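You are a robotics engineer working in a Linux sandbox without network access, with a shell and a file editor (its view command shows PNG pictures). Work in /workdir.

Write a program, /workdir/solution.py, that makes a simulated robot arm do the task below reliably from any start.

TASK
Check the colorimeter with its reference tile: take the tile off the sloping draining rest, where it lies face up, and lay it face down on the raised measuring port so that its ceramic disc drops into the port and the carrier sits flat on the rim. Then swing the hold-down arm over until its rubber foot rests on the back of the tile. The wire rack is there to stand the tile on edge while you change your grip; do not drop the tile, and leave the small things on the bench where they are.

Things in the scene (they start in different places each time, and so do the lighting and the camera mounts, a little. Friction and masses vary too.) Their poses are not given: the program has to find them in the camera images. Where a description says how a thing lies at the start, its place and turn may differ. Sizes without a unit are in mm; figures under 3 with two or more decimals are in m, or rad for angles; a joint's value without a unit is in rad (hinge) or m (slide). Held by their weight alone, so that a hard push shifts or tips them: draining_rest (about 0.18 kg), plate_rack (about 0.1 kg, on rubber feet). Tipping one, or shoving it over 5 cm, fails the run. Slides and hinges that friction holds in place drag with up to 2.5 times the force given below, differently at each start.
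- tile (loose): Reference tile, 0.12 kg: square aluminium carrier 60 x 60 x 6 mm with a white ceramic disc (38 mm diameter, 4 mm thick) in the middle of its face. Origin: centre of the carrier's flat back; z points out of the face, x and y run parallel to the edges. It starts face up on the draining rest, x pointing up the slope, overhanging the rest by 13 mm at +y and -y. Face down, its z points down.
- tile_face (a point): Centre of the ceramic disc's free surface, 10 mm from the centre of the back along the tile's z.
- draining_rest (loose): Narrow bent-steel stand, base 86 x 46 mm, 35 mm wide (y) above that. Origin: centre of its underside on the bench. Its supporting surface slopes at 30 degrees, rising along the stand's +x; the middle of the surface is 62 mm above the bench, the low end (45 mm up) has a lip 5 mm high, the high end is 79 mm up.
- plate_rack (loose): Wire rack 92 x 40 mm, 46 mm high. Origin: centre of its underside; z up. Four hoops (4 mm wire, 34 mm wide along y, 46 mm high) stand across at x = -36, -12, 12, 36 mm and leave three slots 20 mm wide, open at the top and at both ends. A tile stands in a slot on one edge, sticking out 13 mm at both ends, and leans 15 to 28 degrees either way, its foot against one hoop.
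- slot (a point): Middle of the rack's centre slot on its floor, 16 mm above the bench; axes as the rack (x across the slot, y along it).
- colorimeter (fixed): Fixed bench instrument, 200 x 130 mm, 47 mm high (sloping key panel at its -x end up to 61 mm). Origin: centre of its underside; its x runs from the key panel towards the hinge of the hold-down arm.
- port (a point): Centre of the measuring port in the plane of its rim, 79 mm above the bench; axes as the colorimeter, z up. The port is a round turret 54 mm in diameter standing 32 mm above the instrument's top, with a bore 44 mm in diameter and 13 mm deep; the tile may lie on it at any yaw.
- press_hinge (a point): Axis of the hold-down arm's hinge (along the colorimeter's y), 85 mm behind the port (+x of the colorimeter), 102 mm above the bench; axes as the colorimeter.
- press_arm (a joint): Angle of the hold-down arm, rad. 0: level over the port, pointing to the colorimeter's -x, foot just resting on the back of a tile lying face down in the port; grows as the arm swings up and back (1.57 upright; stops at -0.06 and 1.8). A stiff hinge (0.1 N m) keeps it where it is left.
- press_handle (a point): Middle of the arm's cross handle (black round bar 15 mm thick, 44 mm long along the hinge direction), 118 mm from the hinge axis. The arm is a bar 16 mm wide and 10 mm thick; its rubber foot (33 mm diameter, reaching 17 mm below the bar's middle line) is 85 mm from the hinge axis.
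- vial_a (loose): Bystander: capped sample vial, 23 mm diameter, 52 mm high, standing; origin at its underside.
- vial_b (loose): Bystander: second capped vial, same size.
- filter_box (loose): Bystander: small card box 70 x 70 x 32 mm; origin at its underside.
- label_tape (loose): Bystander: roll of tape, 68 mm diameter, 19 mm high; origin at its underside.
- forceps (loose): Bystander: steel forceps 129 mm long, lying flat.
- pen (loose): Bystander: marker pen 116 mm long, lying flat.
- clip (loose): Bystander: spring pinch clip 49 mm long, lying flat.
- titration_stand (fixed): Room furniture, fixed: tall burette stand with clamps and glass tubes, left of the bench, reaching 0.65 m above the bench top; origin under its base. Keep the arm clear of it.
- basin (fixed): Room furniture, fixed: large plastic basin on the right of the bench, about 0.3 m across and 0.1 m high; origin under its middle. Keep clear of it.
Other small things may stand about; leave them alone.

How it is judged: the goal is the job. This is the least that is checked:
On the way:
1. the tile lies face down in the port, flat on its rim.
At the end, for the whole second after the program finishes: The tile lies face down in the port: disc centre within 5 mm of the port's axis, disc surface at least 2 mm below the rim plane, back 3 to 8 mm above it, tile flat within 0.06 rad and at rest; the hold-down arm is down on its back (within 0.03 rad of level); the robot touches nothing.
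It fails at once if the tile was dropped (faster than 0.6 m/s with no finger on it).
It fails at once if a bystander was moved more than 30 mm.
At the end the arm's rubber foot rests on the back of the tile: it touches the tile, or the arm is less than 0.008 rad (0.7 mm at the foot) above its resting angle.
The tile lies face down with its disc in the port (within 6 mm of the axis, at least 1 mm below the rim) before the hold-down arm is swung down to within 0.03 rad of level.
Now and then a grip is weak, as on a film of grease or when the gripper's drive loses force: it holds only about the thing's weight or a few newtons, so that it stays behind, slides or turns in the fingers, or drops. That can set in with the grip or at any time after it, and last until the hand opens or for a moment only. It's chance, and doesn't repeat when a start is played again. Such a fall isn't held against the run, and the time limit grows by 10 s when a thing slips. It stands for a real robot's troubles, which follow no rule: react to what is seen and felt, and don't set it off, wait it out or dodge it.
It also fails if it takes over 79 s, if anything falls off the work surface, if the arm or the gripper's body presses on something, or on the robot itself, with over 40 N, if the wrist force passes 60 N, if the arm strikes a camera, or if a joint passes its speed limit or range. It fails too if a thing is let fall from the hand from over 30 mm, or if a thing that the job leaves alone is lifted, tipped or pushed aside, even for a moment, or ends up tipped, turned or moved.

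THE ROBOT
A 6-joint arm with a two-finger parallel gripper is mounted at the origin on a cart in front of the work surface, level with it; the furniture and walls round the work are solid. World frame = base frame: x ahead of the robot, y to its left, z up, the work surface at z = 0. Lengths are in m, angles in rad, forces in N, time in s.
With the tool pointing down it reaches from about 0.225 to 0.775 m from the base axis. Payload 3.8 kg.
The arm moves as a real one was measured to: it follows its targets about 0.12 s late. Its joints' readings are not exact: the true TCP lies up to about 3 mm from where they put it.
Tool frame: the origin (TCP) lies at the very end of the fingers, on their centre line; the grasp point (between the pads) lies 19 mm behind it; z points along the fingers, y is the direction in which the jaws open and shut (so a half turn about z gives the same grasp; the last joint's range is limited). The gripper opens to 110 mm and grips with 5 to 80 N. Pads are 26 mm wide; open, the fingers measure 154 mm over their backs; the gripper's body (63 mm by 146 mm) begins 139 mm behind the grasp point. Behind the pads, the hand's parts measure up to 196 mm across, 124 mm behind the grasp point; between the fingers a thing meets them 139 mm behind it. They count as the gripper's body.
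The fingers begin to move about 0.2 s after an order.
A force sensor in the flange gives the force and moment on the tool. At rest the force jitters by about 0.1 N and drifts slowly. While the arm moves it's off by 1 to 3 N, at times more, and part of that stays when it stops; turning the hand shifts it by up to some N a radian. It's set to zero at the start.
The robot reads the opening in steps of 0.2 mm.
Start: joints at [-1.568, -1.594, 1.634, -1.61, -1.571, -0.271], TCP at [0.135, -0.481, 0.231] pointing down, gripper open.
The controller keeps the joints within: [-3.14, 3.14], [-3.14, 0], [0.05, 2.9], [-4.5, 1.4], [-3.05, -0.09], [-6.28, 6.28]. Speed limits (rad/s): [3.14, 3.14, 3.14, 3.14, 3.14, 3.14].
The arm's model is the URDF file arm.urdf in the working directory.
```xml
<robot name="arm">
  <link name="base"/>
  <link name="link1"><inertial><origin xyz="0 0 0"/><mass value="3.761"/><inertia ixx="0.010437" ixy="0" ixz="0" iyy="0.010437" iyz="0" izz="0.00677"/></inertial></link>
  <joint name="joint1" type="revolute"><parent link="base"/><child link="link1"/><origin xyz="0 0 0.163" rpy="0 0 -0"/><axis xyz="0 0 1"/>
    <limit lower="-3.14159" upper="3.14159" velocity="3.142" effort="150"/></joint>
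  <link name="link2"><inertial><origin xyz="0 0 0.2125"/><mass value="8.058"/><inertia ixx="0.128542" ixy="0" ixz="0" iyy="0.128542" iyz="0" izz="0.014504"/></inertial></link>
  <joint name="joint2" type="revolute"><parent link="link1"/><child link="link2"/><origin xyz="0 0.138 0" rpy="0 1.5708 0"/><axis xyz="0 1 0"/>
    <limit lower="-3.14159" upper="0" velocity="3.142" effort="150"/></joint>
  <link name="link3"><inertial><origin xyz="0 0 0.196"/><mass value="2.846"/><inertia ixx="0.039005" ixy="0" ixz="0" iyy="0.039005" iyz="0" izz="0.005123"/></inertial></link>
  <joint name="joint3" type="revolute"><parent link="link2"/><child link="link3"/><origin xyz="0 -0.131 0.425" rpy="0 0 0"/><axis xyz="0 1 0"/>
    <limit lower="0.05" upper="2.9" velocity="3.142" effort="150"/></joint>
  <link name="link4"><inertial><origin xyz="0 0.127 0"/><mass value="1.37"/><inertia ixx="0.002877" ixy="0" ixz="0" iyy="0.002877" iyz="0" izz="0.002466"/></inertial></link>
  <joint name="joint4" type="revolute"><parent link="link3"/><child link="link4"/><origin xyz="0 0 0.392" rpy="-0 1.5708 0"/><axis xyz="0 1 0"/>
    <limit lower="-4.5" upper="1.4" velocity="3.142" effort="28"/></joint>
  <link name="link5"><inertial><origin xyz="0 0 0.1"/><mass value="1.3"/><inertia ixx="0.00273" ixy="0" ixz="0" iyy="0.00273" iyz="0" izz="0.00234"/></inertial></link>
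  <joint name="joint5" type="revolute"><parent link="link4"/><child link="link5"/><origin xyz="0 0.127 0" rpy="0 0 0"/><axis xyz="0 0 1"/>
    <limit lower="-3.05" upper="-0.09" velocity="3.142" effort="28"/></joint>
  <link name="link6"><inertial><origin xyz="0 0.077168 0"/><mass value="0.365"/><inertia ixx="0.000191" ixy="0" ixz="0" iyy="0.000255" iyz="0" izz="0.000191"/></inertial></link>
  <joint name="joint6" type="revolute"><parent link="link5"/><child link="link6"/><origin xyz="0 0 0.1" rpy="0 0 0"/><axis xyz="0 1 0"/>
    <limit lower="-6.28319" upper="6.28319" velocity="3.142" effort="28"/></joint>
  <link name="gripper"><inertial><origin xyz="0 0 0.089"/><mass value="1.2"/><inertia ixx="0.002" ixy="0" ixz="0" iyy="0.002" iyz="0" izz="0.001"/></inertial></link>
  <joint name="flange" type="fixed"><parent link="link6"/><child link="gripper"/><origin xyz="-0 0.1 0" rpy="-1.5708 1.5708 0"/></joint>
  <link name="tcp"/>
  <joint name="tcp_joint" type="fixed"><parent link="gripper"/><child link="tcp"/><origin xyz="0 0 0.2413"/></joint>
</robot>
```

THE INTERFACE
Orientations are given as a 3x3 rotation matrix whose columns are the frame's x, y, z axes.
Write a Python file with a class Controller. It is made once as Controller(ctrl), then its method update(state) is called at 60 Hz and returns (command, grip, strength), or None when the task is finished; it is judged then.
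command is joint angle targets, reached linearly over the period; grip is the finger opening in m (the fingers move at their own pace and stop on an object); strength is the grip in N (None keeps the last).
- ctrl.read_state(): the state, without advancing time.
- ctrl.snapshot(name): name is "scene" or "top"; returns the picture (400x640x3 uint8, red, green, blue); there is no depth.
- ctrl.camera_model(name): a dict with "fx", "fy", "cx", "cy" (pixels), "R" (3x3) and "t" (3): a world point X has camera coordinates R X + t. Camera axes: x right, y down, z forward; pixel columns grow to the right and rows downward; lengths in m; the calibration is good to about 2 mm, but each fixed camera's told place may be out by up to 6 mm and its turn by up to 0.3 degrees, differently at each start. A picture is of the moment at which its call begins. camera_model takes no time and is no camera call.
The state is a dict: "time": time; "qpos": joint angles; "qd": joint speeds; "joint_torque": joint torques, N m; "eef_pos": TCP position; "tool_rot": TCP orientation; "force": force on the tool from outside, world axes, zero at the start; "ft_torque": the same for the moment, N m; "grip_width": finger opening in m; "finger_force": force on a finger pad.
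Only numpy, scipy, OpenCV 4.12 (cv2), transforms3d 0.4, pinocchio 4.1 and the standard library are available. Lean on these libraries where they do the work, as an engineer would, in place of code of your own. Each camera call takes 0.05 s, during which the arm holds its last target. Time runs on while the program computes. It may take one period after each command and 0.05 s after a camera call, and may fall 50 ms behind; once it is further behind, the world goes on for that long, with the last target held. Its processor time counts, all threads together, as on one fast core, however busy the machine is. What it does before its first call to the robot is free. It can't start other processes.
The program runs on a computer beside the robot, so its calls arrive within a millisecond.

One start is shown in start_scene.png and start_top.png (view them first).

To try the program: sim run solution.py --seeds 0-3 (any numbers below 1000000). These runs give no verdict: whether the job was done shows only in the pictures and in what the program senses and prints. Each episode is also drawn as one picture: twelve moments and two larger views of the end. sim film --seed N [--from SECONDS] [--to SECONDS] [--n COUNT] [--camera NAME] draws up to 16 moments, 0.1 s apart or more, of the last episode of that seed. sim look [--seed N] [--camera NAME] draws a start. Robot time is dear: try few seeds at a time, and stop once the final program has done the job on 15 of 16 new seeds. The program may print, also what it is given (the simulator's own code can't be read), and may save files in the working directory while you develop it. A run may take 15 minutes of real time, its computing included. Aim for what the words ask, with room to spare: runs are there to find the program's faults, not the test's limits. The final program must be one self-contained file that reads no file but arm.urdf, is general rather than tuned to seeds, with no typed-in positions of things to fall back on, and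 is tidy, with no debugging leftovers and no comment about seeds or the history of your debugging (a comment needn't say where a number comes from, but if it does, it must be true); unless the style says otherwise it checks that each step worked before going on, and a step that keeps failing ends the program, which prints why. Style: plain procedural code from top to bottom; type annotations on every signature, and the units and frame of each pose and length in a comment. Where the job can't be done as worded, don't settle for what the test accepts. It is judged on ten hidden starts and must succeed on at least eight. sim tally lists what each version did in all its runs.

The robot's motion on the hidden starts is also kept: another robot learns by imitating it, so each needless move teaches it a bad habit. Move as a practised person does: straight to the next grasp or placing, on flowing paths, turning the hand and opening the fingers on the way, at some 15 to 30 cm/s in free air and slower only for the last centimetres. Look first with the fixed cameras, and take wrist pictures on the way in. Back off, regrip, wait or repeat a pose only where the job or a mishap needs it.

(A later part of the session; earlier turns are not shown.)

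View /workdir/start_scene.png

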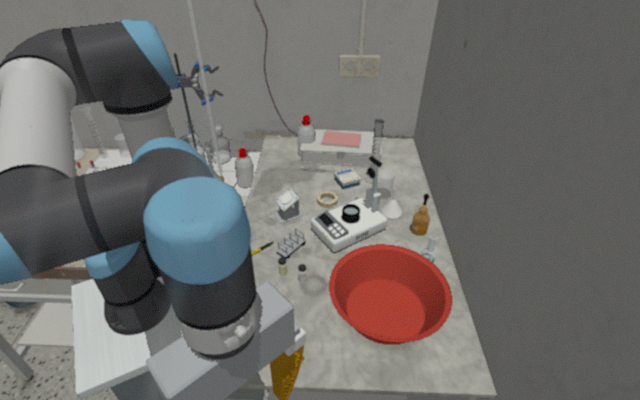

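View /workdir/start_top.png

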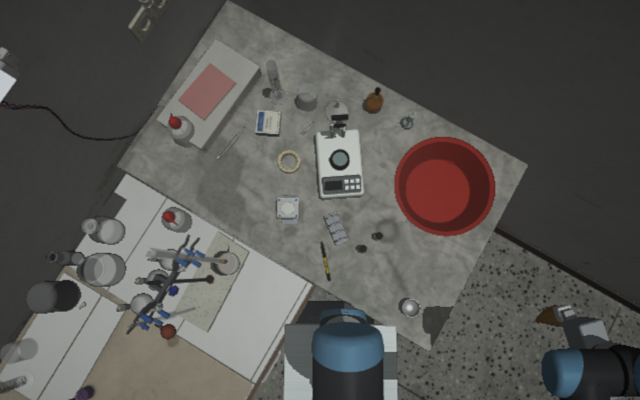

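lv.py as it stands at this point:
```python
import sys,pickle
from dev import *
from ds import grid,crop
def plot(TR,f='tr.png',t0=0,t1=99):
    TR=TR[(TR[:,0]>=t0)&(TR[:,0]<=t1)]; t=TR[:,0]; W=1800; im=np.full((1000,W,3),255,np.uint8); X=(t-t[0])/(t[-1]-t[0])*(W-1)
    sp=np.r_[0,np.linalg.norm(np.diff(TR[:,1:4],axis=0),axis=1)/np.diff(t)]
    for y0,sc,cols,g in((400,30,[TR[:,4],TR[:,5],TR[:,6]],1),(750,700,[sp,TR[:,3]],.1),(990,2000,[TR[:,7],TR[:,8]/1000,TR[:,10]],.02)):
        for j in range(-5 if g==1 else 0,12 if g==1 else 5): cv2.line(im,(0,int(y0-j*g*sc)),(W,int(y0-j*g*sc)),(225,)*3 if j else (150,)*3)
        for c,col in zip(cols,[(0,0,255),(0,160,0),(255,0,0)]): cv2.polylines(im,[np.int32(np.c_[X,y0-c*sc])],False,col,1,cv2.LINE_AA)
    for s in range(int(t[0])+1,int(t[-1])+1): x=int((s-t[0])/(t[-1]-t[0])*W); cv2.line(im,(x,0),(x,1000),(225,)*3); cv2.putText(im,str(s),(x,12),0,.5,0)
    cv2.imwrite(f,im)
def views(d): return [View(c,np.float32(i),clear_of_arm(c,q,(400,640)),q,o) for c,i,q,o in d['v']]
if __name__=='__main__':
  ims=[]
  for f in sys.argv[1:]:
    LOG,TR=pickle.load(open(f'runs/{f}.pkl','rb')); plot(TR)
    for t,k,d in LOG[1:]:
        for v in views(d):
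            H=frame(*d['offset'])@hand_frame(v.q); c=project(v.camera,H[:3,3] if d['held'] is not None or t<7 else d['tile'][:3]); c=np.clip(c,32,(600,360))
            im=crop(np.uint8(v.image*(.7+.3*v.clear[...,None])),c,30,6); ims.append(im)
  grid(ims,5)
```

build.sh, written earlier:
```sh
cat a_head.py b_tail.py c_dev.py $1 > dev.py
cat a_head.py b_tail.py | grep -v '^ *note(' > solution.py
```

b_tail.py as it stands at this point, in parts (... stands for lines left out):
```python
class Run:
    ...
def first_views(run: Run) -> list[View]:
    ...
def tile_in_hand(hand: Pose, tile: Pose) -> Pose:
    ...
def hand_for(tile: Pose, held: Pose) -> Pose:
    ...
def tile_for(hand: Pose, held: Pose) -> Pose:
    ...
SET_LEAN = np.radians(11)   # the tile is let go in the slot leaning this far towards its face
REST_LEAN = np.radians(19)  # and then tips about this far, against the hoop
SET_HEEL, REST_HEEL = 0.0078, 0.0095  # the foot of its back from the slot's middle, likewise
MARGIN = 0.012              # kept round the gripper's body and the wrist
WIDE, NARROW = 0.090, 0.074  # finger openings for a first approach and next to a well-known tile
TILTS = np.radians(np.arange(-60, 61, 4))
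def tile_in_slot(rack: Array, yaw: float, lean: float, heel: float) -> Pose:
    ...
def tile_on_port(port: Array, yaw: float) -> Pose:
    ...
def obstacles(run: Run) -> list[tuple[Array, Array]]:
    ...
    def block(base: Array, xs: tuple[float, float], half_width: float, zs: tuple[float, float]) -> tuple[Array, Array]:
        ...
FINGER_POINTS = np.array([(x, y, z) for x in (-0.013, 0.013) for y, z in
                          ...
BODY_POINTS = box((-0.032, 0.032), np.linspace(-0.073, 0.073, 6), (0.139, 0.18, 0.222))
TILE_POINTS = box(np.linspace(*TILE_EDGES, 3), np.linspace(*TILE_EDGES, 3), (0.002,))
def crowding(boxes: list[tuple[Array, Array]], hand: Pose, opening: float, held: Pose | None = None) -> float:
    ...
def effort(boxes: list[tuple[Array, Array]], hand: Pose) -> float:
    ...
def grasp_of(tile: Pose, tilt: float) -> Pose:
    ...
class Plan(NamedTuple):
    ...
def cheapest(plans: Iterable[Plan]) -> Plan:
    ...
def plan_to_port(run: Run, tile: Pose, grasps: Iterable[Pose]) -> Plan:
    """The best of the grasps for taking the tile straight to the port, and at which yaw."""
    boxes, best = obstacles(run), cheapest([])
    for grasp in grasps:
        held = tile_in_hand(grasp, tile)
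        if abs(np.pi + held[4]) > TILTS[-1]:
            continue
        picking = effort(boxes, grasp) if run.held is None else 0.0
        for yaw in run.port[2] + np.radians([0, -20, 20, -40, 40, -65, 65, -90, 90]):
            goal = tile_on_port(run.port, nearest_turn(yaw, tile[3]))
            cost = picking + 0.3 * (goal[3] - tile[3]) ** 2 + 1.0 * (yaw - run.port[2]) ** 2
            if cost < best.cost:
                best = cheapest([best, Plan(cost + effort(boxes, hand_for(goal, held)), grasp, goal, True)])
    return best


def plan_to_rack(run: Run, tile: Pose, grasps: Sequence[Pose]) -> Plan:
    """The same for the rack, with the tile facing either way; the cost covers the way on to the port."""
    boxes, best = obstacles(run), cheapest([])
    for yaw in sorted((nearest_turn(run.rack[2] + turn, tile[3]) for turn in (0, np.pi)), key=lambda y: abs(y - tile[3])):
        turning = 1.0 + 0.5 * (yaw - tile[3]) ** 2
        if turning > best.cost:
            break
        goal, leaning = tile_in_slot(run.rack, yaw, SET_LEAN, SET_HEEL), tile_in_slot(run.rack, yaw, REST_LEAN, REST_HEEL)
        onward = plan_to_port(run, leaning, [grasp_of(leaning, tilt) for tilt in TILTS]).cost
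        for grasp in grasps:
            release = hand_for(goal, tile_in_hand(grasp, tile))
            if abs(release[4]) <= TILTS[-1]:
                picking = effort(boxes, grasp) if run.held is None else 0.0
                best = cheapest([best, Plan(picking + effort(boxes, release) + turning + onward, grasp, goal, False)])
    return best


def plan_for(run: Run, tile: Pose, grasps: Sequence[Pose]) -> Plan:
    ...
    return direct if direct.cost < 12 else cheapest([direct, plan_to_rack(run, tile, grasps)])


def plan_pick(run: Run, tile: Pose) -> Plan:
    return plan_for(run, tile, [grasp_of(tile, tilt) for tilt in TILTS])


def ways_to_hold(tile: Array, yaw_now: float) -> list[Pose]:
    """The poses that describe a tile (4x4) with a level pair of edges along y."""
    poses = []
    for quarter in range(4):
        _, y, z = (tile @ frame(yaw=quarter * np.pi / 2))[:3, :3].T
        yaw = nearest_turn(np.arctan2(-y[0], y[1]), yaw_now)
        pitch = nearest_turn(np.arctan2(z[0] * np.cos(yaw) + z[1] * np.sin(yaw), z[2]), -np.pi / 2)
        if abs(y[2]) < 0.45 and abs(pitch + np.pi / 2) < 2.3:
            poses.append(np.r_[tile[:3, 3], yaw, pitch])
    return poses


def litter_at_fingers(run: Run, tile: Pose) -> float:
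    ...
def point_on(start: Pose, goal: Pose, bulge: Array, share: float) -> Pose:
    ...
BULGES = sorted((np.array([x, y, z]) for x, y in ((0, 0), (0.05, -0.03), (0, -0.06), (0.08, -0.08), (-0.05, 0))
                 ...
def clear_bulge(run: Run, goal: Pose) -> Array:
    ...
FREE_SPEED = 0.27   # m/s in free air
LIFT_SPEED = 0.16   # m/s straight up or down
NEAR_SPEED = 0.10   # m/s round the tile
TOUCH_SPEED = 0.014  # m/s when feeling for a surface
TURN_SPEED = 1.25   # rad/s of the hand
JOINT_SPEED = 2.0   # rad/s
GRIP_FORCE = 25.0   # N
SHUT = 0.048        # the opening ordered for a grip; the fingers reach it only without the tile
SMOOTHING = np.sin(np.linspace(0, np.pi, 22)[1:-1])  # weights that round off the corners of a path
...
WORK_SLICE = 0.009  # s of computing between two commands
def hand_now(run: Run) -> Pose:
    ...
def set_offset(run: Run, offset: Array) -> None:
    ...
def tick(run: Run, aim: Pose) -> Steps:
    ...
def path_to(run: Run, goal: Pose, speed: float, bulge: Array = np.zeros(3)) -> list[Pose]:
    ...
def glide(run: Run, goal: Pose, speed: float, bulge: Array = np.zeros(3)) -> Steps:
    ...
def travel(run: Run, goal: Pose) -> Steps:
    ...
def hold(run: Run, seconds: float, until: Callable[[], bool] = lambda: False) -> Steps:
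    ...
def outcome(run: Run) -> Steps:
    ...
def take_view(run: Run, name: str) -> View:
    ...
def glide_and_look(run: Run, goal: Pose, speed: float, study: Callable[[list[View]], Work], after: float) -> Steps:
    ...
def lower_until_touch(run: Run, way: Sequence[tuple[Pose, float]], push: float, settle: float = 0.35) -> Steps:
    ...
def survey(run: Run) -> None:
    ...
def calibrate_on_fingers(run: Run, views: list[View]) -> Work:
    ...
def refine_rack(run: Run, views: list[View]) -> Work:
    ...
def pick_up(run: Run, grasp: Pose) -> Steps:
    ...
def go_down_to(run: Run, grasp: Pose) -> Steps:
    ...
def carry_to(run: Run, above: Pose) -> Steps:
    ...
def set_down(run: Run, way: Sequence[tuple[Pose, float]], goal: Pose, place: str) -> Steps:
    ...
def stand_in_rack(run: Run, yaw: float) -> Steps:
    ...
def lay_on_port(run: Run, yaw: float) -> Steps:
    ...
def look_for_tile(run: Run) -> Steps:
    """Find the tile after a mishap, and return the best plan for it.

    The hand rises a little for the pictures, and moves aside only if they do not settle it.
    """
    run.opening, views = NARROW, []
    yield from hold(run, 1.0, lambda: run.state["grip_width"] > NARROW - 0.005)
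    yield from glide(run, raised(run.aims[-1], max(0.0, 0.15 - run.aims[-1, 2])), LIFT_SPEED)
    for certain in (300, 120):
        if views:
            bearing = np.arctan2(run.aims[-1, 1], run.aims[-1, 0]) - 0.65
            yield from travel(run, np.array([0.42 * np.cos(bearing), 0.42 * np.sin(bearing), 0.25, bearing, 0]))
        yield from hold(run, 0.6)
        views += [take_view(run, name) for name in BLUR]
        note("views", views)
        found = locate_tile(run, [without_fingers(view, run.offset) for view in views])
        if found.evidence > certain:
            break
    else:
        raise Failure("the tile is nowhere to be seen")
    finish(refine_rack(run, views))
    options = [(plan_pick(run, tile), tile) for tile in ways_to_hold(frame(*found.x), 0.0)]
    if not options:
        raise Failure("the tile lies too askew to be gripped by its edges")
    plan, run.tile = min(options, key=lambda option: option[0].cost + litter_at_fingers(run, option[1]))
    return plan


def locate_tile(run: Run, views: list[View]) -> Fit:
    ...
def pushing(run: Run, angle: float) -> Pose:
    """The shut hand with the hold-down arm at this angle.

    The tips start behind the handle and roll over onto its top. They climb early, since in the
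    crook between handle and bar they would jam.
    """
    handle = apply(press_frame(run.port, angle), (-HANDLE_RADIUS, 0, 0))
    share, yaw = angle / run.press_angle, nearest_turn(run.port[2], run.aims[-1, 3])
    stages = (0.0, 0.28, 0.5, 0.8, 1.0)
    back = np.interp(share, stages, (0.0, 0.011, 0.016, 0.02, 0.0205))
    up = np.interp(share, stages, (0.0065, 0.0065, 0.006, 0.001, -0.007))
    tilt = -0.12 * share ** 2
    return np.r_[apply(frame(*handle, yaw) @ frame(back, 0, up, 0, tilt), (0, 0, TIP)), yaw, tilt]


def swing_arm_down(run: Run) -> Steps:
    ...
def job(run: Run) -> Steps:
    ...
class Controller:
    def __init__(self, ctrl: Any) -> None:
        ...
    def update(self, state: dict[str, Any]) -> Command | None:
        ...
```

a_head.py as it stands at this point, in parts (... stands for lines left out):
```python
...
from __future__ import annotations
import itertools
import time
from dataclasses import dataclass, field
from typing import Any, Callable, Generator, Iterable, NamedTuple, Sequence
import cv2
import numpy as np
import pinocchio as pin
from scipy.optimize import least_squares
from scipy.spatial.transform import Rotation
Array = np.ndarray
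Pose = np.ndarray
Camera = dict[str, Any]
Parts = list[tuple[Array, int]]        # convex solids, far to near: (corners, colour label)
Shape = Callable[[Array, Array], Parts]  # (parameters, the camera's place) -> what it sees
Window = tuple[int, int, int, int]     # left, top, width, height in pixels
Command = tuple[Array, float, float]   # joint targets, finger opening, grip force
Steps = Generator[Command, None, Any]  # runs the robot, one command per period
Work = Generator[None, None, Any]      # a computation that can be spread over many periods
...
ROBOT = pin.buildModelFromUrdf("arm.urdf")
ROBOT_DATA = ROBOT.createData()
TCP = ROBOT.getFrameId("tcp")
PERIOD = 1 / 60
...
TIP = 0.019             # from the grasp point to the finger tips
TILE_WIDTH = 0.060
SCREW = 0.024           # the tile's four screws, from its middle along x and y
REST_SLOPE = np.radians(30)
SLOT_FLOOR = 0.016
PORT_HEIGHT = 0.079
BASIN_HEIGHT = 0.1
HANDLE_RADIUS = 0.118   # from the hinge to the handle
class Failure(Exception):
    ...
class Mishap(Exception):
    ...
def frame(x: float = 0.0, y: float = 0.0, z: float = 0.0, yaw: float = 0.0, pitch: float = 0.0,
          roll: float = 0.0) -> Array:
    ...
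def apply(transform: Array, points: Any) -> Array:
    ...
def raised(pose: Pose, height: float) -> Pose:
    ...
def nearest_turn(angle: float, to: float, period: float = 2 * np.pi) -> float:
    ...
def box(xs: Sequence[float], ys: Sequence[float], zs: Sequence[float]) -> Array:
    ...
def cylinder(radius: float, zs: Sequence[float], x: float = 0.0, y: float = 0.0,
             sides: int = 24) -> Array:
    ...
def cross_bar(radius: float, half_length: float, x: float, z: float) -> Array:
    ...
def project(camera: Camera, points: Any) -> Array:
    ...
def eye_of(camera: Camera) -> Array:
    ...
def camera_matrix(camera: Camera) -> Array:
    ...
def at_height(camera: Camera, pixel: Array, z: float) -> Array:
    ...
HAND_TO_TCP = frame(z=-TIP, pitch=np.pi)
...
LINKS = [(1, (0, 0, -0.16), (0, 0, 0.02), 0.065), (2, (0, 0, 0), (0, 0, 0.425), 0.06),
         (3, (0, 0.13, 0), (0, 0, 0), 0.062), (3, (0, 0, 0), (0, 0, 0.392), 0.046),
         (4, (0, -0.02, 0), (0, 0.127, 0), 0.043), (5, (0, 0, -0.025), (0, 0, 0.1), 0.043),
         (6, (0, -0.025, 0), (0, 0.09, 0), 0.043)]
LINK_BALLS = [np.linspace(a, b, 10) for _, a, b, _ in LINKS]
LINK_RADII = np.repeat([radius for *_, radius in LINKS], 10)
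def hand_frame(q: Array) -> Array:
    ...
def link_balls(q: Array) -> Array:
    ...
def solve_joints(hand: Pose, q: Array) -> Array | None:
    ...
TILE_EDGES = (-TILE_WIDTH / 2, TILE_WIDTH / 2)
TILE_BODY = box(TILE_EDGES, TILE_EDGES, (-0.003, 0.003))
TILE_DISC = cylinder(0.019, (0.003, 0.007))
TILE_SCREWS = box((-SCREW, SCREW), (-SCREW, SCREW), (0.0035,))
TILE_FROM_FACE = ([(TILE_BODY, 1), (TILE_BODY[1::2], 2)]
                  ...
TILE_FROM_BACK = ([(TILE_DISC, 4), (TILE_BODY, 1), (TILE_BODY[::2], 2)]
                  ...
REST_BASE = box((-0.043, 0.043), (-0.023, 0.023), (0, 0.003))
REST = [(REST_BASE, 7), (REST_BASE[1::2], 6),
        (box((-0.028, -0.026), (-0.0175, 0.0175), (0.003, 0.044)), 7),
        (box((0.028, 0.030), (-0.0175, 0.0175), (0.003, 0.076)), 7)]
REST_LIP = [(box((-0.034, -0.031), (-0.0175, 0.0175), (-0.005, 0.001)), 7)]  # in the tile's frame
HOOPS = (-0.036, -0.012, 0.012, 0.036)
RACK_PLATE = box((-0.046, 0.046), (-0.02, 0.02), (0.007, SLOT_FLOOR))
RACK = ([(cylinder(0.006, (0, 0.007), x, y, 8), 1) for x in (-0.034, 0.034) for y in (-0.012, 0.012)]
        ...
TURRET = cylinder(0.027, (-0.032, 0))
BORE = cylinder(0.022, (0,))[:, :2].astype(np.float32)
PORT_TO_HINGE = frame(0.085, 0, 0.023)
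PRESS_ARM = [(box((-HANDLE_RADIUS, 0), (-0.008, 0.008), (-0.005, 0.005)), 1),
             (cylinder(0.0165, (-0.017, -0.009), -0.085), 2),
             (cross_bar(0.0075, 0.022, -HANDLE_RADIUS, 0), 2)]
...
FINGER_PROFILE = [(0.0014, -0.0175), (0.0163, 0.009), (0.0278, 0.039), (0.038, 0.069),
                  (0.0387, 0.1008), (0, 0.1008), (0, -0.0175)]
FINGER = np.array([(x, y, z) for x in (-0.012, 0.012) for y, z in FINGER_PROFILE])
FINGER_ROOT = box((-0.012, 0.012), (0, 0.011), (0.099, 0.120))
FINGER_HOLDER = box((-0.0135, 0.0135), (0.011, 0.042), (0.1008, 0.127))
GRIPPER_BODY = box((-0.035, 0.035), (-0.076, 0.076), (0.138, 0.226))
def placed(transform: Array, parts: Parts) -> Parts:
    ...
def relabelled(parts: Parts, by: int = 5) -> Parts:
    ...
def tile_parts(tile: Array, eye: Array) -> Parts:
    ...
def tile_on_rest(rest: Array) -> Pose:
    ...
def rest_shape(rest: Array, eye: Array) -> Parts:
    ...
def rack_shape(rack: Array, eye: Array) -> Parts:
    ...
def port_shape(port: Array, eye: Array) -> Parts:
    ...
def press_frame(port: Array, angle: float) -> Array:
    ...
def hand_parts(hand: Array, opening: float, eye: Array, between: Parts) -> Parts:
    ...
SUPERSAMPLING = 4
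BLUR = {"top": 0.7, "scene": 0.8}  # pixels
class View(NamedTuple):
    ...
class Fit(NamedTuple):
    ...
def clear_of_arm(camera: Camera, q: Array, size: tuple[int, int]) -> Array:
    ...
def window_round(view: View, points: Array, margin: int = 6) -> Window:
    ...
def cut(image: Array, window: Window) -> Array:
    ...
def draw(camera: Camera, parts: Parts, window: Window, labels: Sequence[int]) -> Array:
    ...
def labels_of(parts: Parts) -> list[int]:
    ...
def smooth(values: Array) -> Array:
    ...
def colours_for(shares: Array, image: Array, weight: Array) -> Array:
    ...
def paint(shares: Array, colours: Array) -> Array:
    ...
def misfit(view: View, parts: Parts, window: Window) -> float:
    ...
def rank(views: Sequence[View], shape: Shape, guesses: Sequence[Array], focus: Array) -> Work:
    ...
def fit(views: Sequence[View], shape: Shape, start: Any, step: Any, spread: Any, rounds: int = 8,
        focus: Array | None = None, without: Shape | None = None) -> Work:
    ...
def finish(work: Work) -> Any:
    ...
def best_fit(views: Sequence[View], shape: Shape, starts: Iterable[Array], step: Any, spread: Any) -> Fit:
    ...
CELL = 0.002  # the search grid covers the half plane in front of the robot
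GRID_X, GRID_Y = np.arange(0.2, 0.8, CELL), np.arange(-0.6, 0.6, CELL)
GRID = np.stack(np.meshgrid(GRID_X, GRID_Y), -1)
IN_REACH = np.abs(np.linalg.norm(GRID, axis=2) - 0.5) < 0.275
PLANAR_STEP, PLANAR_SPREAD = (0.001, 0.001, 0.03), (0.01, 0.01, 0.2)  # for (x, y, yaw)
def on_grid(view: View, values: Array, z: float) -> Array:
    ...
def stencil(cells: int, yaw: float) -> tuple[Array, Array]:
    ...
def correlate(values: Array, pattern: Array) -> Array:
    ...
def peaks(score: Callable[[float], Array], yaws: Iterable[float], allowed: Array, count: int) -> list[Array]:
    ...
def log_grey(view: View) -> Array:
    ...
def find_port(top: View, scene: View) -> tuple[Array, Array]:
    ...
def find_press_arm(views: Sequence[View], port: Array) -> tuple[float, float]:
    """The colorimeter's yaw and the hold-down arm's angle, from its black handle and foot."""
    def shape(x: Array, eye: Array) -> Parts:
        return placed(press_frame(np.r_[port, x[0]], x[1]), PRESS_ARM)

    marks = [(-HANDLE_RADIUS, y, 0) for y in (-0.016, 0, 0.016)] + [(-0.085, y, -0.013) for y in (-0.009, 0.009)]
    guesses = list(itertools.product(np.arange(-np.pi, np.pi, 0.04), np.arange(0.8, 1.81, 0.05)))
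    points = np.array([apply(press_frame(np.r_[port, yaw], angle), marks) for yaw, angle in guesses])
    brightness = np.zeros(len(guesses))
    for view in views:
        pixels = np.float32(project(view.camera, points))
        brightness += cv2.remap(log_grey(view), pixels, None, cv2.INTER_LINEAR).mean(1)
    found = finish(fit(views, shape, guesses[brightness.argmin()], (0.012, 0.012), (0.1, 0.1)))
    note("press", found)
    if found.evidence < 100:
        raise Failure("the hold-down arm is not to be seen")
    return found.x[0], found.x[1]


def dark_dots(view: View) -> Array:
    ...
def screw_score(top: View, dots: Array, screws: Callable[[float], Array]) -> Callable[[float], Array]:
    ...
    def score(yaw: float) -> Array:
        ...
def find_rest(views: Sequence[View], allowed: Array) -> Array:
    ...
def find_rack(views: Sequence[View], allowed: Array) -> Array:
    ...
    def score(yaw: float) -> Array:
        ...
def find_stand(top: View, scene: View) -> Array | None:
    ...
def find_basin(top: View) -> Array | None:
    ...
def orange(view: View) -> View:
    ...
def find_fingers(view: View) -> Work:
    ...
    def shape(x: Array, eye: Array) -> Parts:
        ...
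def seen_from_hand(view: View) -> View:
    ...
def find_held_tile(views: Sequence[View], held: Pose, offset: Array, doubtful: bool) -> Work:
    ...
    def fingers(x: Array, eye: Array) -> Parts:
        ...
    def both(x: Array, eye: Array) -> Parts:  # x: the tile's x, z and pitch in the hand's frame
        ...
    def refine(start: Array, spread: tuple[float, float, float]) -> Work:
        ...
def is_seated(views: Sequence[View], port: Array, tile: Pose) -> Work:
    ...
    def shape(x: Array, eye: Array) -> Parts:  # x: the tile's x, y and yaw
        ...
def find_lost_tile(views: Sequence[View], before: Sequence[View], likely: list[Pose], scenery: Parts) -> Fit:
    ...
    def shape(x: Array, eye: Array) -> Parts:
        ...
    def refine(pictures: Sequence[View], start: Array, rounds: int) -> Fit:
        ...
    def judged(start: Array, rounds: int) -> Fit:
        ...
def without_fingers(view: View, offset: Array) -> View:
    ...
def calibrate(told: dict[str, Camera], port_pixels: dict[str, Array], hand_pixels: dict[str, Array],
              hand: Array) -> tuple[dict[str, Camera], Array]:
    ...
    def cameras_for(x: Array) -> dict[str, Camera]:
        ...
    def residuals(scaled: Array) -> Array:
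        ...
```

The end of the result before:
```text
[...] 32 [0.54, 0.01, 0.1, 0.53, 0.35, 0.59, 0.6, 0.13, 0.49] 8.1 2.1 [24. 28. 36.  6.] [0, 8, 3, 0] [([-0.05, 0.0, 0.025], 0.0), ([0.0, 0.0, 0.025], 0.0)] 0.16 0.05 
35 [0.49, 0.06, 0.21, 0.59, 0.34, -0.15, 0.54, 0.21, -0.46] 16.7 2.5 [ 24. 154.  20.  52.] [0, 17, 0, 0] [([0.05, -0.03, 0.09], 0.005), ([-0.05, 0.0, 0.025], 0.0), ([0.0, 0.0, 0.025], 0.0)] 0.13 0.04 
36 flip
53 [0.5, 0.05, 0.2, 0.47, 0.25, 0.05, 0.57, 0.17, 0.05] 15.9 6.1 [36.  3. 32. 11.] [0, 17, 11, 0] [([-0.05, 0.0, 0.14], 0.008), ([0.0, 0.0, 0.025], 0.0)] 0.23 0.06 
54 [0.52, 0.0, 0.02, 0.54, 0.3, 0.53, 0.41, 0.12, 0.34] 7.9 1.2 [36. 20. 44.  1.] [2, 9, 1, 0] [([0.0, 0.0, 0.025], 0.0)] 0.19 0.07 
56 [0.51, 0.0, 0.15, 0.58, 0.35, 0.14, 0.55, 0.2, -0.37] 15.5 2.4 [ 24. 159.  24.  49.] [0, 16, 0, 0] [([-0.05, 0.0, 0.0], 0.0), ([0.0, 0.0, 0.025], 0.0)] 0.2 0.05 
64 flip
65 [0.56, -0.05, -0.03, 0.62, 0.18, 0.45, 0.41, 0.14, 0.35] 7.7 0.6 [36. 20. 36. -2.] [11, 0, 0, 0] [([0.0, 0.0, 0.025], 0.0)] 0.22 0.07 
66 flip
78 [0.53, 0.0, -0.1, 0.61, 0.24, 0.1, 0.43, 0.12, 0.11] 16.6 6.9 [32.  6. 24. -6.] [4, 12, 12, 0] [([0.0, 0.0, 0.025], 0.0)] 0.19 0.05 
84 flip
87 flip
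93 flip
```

```bash
cd /workdir; python - <<'E'
s=open('b_tail.py').read()
s=s.replace("goal = tile_on_port(run.port, nearest_turn(yaw, tile[3]))","goal = tile_on_port(run.port, yaw)")
s=s.replace('''    for yaw in sorted((nearest_turn(run.rack[2] + turn, tile[3]) for turn in (0, np.pi)), key=lambda y: abs(y - tile[3])):
''','''    for yaw in sorted(run.rack[2] + np.array([0, np.pi, -np.pi]), key=lambda yaw: abs(yaw - tile[3])):
''')
s=s.replace("    share, yaw = angle / run.press_angle, nearest_turn(run.port[2], run.aims[-1, 3])\n","    share, yaw = angle / run.press_angle, run.port[2]\n")
s=s.replace("def ways_to_hold(tile: Array, yaw_now: float)","def ways_to_hold(tile: Array)").replace("yaw = nearest_turn(np.arctan2(-y[0], y[1]), yaw_now)","yaw = np.arctan2(-y[0], y[1])").replace("ways_to_hold(frame(*found.x), 0.0)","ways_to_hold(frame(*found.x))")
open('b_tail.py','w').write(s)
s=open('a_head.py').read()
s=s.replace("    return found.x[0], found.x[1]\n","    return nearest_turn(found.x[0], 0.0), found.x[1]\n")
open('a_head.py','w').write(s)
E
sh build.sh
cat > t6.py <<'E'
import sys,glob
from lv import *
import dev
L={}
def nt(k,*a): L[k]=a
dev.note=nt
rng=np.random.default_rng(int(sys.argv[1])); part=int(sys.argv[2])
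for f in sorted(glob.glob('runs/*.pkl'))[part::4]:
    LOG,TR=pickle.load(open(f,'rb'))
    for t,k,d in LOG[2:-1]:
        V=views(d)
        if d['held'] is None:
            t0=time.time(); ok=finish(is_seated([without_fingers(v,d['offset']) for v in V],d['port'],d['tile'])); print(f[5:13],'seated',ok,(L['seated'][0]*1e3).round(1),round(L['seated'][1]),round(time.time()-t0,2)); continue
        L.clear(); t0=time.time(); held,off=finish(find_held_tile(V,d['held'],d['offset'],False)); dt=time.time()-t0
        print(f[5:13],round(t,1),((held-d['held'])*1e3).round(1)[[0,2,4]],((off-d['offset'])*1e3).round(1),round(L['nudges'][0].evidence),round(L['nudges'][1]),'SEARCH' if 'rivals' in L else '',round(dt,2),end=' | ')
        for j in range(3):
            a=rng.uniform(-.8,.8); m=rng.uniform(.007,.02); p=np.array([m*np.sin(a),0,m*np.cos(a),0,rng.uniform(-.6,.6)*(j==2)])
            L.clear(); h2,o2=finish(find_held_tile(V,held+p,d['offset'],False)); e=(h2-held)*1e3
            print('S' if 'rivals' in L else '-',e[[0,2,4]].round().astype(int),end=' ')
        print()
E
export OMP_NUM_THREADS=1; for i in 0 1 2 3; do python t6.py 0 $i > o$i.txt & done; wait; cat o?.txt; python t3.py | grep -e rest -e rack | cut -c1-150
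```

```text
17102282 7.6 [ 0.3  0.1 -0.1] [-0.5 -0.7  0.7] 207 73  0.28 | - [2 9 0] S [ -5   3 217] - [ 3 16 52] 
17102282 13.4 [-0.5 -0.6 -2.5] [-0.5  0.2 -0. ] 513 109  0.3 | S [ -1  -2 -86] - [2 3 0] S [ -1  -2 -90] 
17102282 seated True [ 0.1 -0.1] 493 0.17
17254262 9.9 [-0.6  0.7  8. ] [-1.6 -0.8  0.2] 358 198  0.28 | S [ 0  1 23] S [-1  0 24] S [ -2   5 321] 
17254262 16.4 [  -4.4   -4.  -195.1] [0.5 1.5 0.2] 321 -15 SEARCH 6.02 | S [  1   5 118] S [  1   0 -14] S [  3   2 -21] 
17254262 seated True [ 0.3 -0.1] 338 0.08
17304132 8.0 [-2.4  1.1  3.9] [-0.   0.5 -0.7] 533 276  0.26 | S [-2  1 67] S [-2  0 70] S [-2  1 70] 
17304132 14.4 [ 0.4  1.3 -1.3] [-0.4  0.7 -0.6] 334 110  0.25 | - [3 9 1] S [ 2  4 87] S [  4   5 277] 
17304132 seated True [0.7 0.1] 536 0.53
17103324 8.1 [ 0.3  0.2 -2.5] [-0.7  0.1  0.1] 222 62  0.39 | S [ -1   0 -58] S [ -1   1 -40] S [ -1   1 -64] 
17103324 13.8 [-0.9  0.7  2.9] [-0.4  1.4 -0.7] 191 85  0.25 | S [  0   1 145] S [  0   1 114] S [  1   3 103] 
17103324 seated True [1.3 0.8] 450 0.22
17267975 7.4 [ 0.5 -1.3 -4.7] [-0.5 -0.6  0.5] 291 133  0.26 | S [  1  -2 -29] S [  0   1 -57] S [  1  -2 -39] 
17267975 12.9 [-1.6  2.3 -3.7] [ 0.6  0.1 -1.9] 499 64  0.22 | S [ 0  0 67] S [ 0  0 89] S [ 0  0 80] 
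17267975 seated True [-0.   0.7] 622 0.16
17238218 8.0 [ 0.4  3.8 -5.1] [-1.9 -0.1 -0.2] 539 256  0.36 | - [ 1  6 11] S [ 0  3 18] - [ 3 13 57] 
17238218 14.1 [-0.3 -0.3 -3.3] [-1.4 -0.5 -0.7] 344 123  0.22 | S [   1    0 -114] - [ 2  3 -5] S [  1   0 -99] 
17238218 seated True [0.6 0.7] 353 0.22
17296096 7.3 [ -21.1   -4.  1113.5] [-0.4  0.2  0. ] 46 -6 SEARCH 6.37 | S [-12   1 351] S [-12   2 329] S [-11   1 301] 
17296096 12.8 [-3.5  0.2  6. ] [ 1.6  0.9 -0.6] 313 109  0.26 | S [  1   4 130] S [  0   3 125] S [  0   3 129] 
17296096 seated True [ 0.7 -0.6] 408 0.13
17245036 9.9 [-1.1  1.2  4.7] [-0.5  0.9  0.5] 597 110  0.36 | S [-2  0 41] S [-2  0 42] S [-1  2 50] 
17245036 16.9 [-3.8 -1.2 -0. ] [-1.1  1.6 -0.8] 435 109  0.3 | S [   0   -1 -112] S [   0   -1 -104] S [-2 -2  8] 
17245036 seated True [ 0.7 -0.3] 486 0.11
17300201 7.8 [ 1.1  0.6 -2.5] [-0.8  0.9  0. ] 299 67  0.24 | - [-3 10  1] S [ -1   1 -61] S [ -1   1 -67] 
17300201 14.0 [  -5.3   -4.7 -111.5] [-0.3 -0.6 -1.1] 561 56 SEARCH 6.16 | S [-1  0 -5] S [   0   -2 -362] S [  2   5 141] 
17300201 seated True [-0.3  0.1] 354 0.12
   rest [0.515, 0.375, 0.481] [0.005, 0.006] 741 [(1086, 27), (706, 120), (308, 211), (496, 290), (153, 75)]
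   rack [0.451, 0.139, 0.819] [-0.001, 0.001] 833 [[0.452, 0.134, 0.785], [0.468, 0.152, 0.785], [0.444, 0.144, 0.654]]
   rest [0.549, 0.283, 0.208] [0.01, -0.003] 415 [(667, 11), (168, 247), (31, 272), (47, 248), (27, 85)]
   rack [0.407, 0.191, 0.205] [0.003, -0.003] 734 [[0.408, 0.192, 0.131], [0.432, 0.196, 0.131], [0.384, 0.19, 0.131]]
   rest [0.517, 0.298, 0.369] [0.0, 0.004] 597 [(1138, 21), (142, 55), (213, 246), (214, 113), (119, 234)]
   rack [0.507, 0.186, -0.469] [-0.002, 0.004] 781 [[0.508, 0.184, -0.524], [0.502, 0.172, -0.524], [0.53, 0.172, -0.524]]
   rest [0.546, 0.251, 0.394] [0.004, 0.006] 540 [(1078, 22), (588, 117), (387, 291), (288, -23), (249, 154)]
   rack [0.491, 0.067, -0.157] [0.002, 0.001] 1245 [[0.492, 0.068, -0.131], [0.468, 0.072, -0.131], [0.516, 0.066, -0.131]]
   rest [0.63, 0.274, -0.196] [0.008, 0.003] 495 [(927, 352), (601, 84), (244, 175), (222, 262), (144, 244)]
   rack [0.529, 0.169, -0.342] [0.001, -0.0] 1276 [[0.53, 0.168, -0.393], [0.508, 0.176, -0.393], [0.528, 0.156, -0.393]]
   rest [0.493, 0.336, 0.267] [0.007, 0.002] 928 [(1208, 15), (523, 109), (294, 283), (477, 198), (242, -23)]
   rack [0.475, 0.21, 0.313] [0.002, 0.001] 1142 [[0.478, 0.21, 0.262], [0.454, 0.204, 0.262], [0.5, 0.218, 0.393]]
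   rest [0.501, 0.362, 0.033] [0.007, 0.004] 561 [(823, 1), (328, 95), (177, 86), (85, 179), (108, 268)]
   rack [0.459, 0.196, -0.207] [0.003, 0.003] 891 [[0.458, 0.196, -0.131], [0.48, 0.192, -0.262], [0.454, 0.184, -0.131]]
   rest [0.471, 0.235, 0.433] [0.001, 0.001] 622 [(838, 24), (337, 206), (253, 296), (367, 121), (242, 243)]
   rack [0.492, 0.157, 0.47] [0.0, -0.0] 809 [[0.492, 0.156, 0.524], [0.472, 0.146, 0.524], [0.738, -0.196, -0.654]]
   rest [0.601, 0.299, 0.675] [0.004, 0.005] 860 [(1491, 38), (620, 132), (524, 305), (218, 55), (305, 216)]
   rack [0.442, 0.142, -0.197] [0.005, 0.0] 913 [[0.444, 0.142, -0.131], [0.442, 0.13, -0.131], [0.42, 0.146, -0.131]]
   rest [0.483, 0.183, 0.739] [-0.001, 0.005] 485 [(628, 41), (103, 267), (145, 253), (84, -2), (116, 129)]
   rack [0.605, 0.194, 0.257] [-0.0, 0.006] 816 [[0.594, 0.19, 0.262], [0.616, 0.198, 0.262], [0.604, 0.2, 0.393]]
   rest [0.598, 0.244, -0.118] [0.008, 0.001] 640 [(972, -6), (452, 88), (-29, 265), (-33, 47), (7, 176)]
   rack [0.447, 0.194, 0.854] [0.007, 0.002] 331 [[0.446, 0.196, 0.785], [0.432, 0.178, 0.916], [0.742, -0.19, -1.047]]
   rest [0.45, 0.16, -0.429] [0.007, -0.002] 468 [(566, 335), (190, 156), (258, 329), (98, 248), (129, 57)]
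   rack [0.567, 0.115, -0.121] [0.007, -0.0] 697 [[0.57, 0.114, -0.131], [0.546, 0.116, 0.0], [0.73, -0.194, -0.654]]
   rest [0.47, 0.216, 0.239] [0.007, -0.003] 786 [(1410, 13), (437, 106), (387, 196), (172, 282), (202, 153)]
   rack [0.578, 0.205, -0.105] [0.003, -0.003] 1214 [[0.58, 0.206, -0.131], [0.604, 0.204, -0.131], [0.556, 0.208, -0.131]]
   rest [0.644, 0.252, -0.294] [0.002, 0.001] 478 [(561, 80), (734, 349), (70, 170), (38, 271), (18, 258)]
   rack [0.562, 0.167, -0.326] [0.001, 0.001] 1271 [[0.562, 0.166, -0.262], [0.586, 0.162, -0.262], [0.54, 0.174, -0.262]]
   rest [0.494, 0.191, 0.362] [0.007, 0.002] 668 [(1270, 20), (117, 200), (158, 162), (119, 330), (86, 60)]
   rack [0.569, 0.109, 0.206] [0.002, -0.0] 671 [[0.572, 0.11, 0.262], [0.55, 0.106, 0.262], [0.594, 0.114, 0.262]]
   rest [0.583, 0.21, -0.366] [0.006, -0.003] 371 [(505, -20), (225, 73), (115, -49), (57, 162), (42, 221)]
   rack [0.453, 0.144, 0.352] [0.004, -0.001] 689 [[0.454, 0.144, 0.393], [0.43, 0.138, 0.393], [0.476, 0.152, 0.262]]
```

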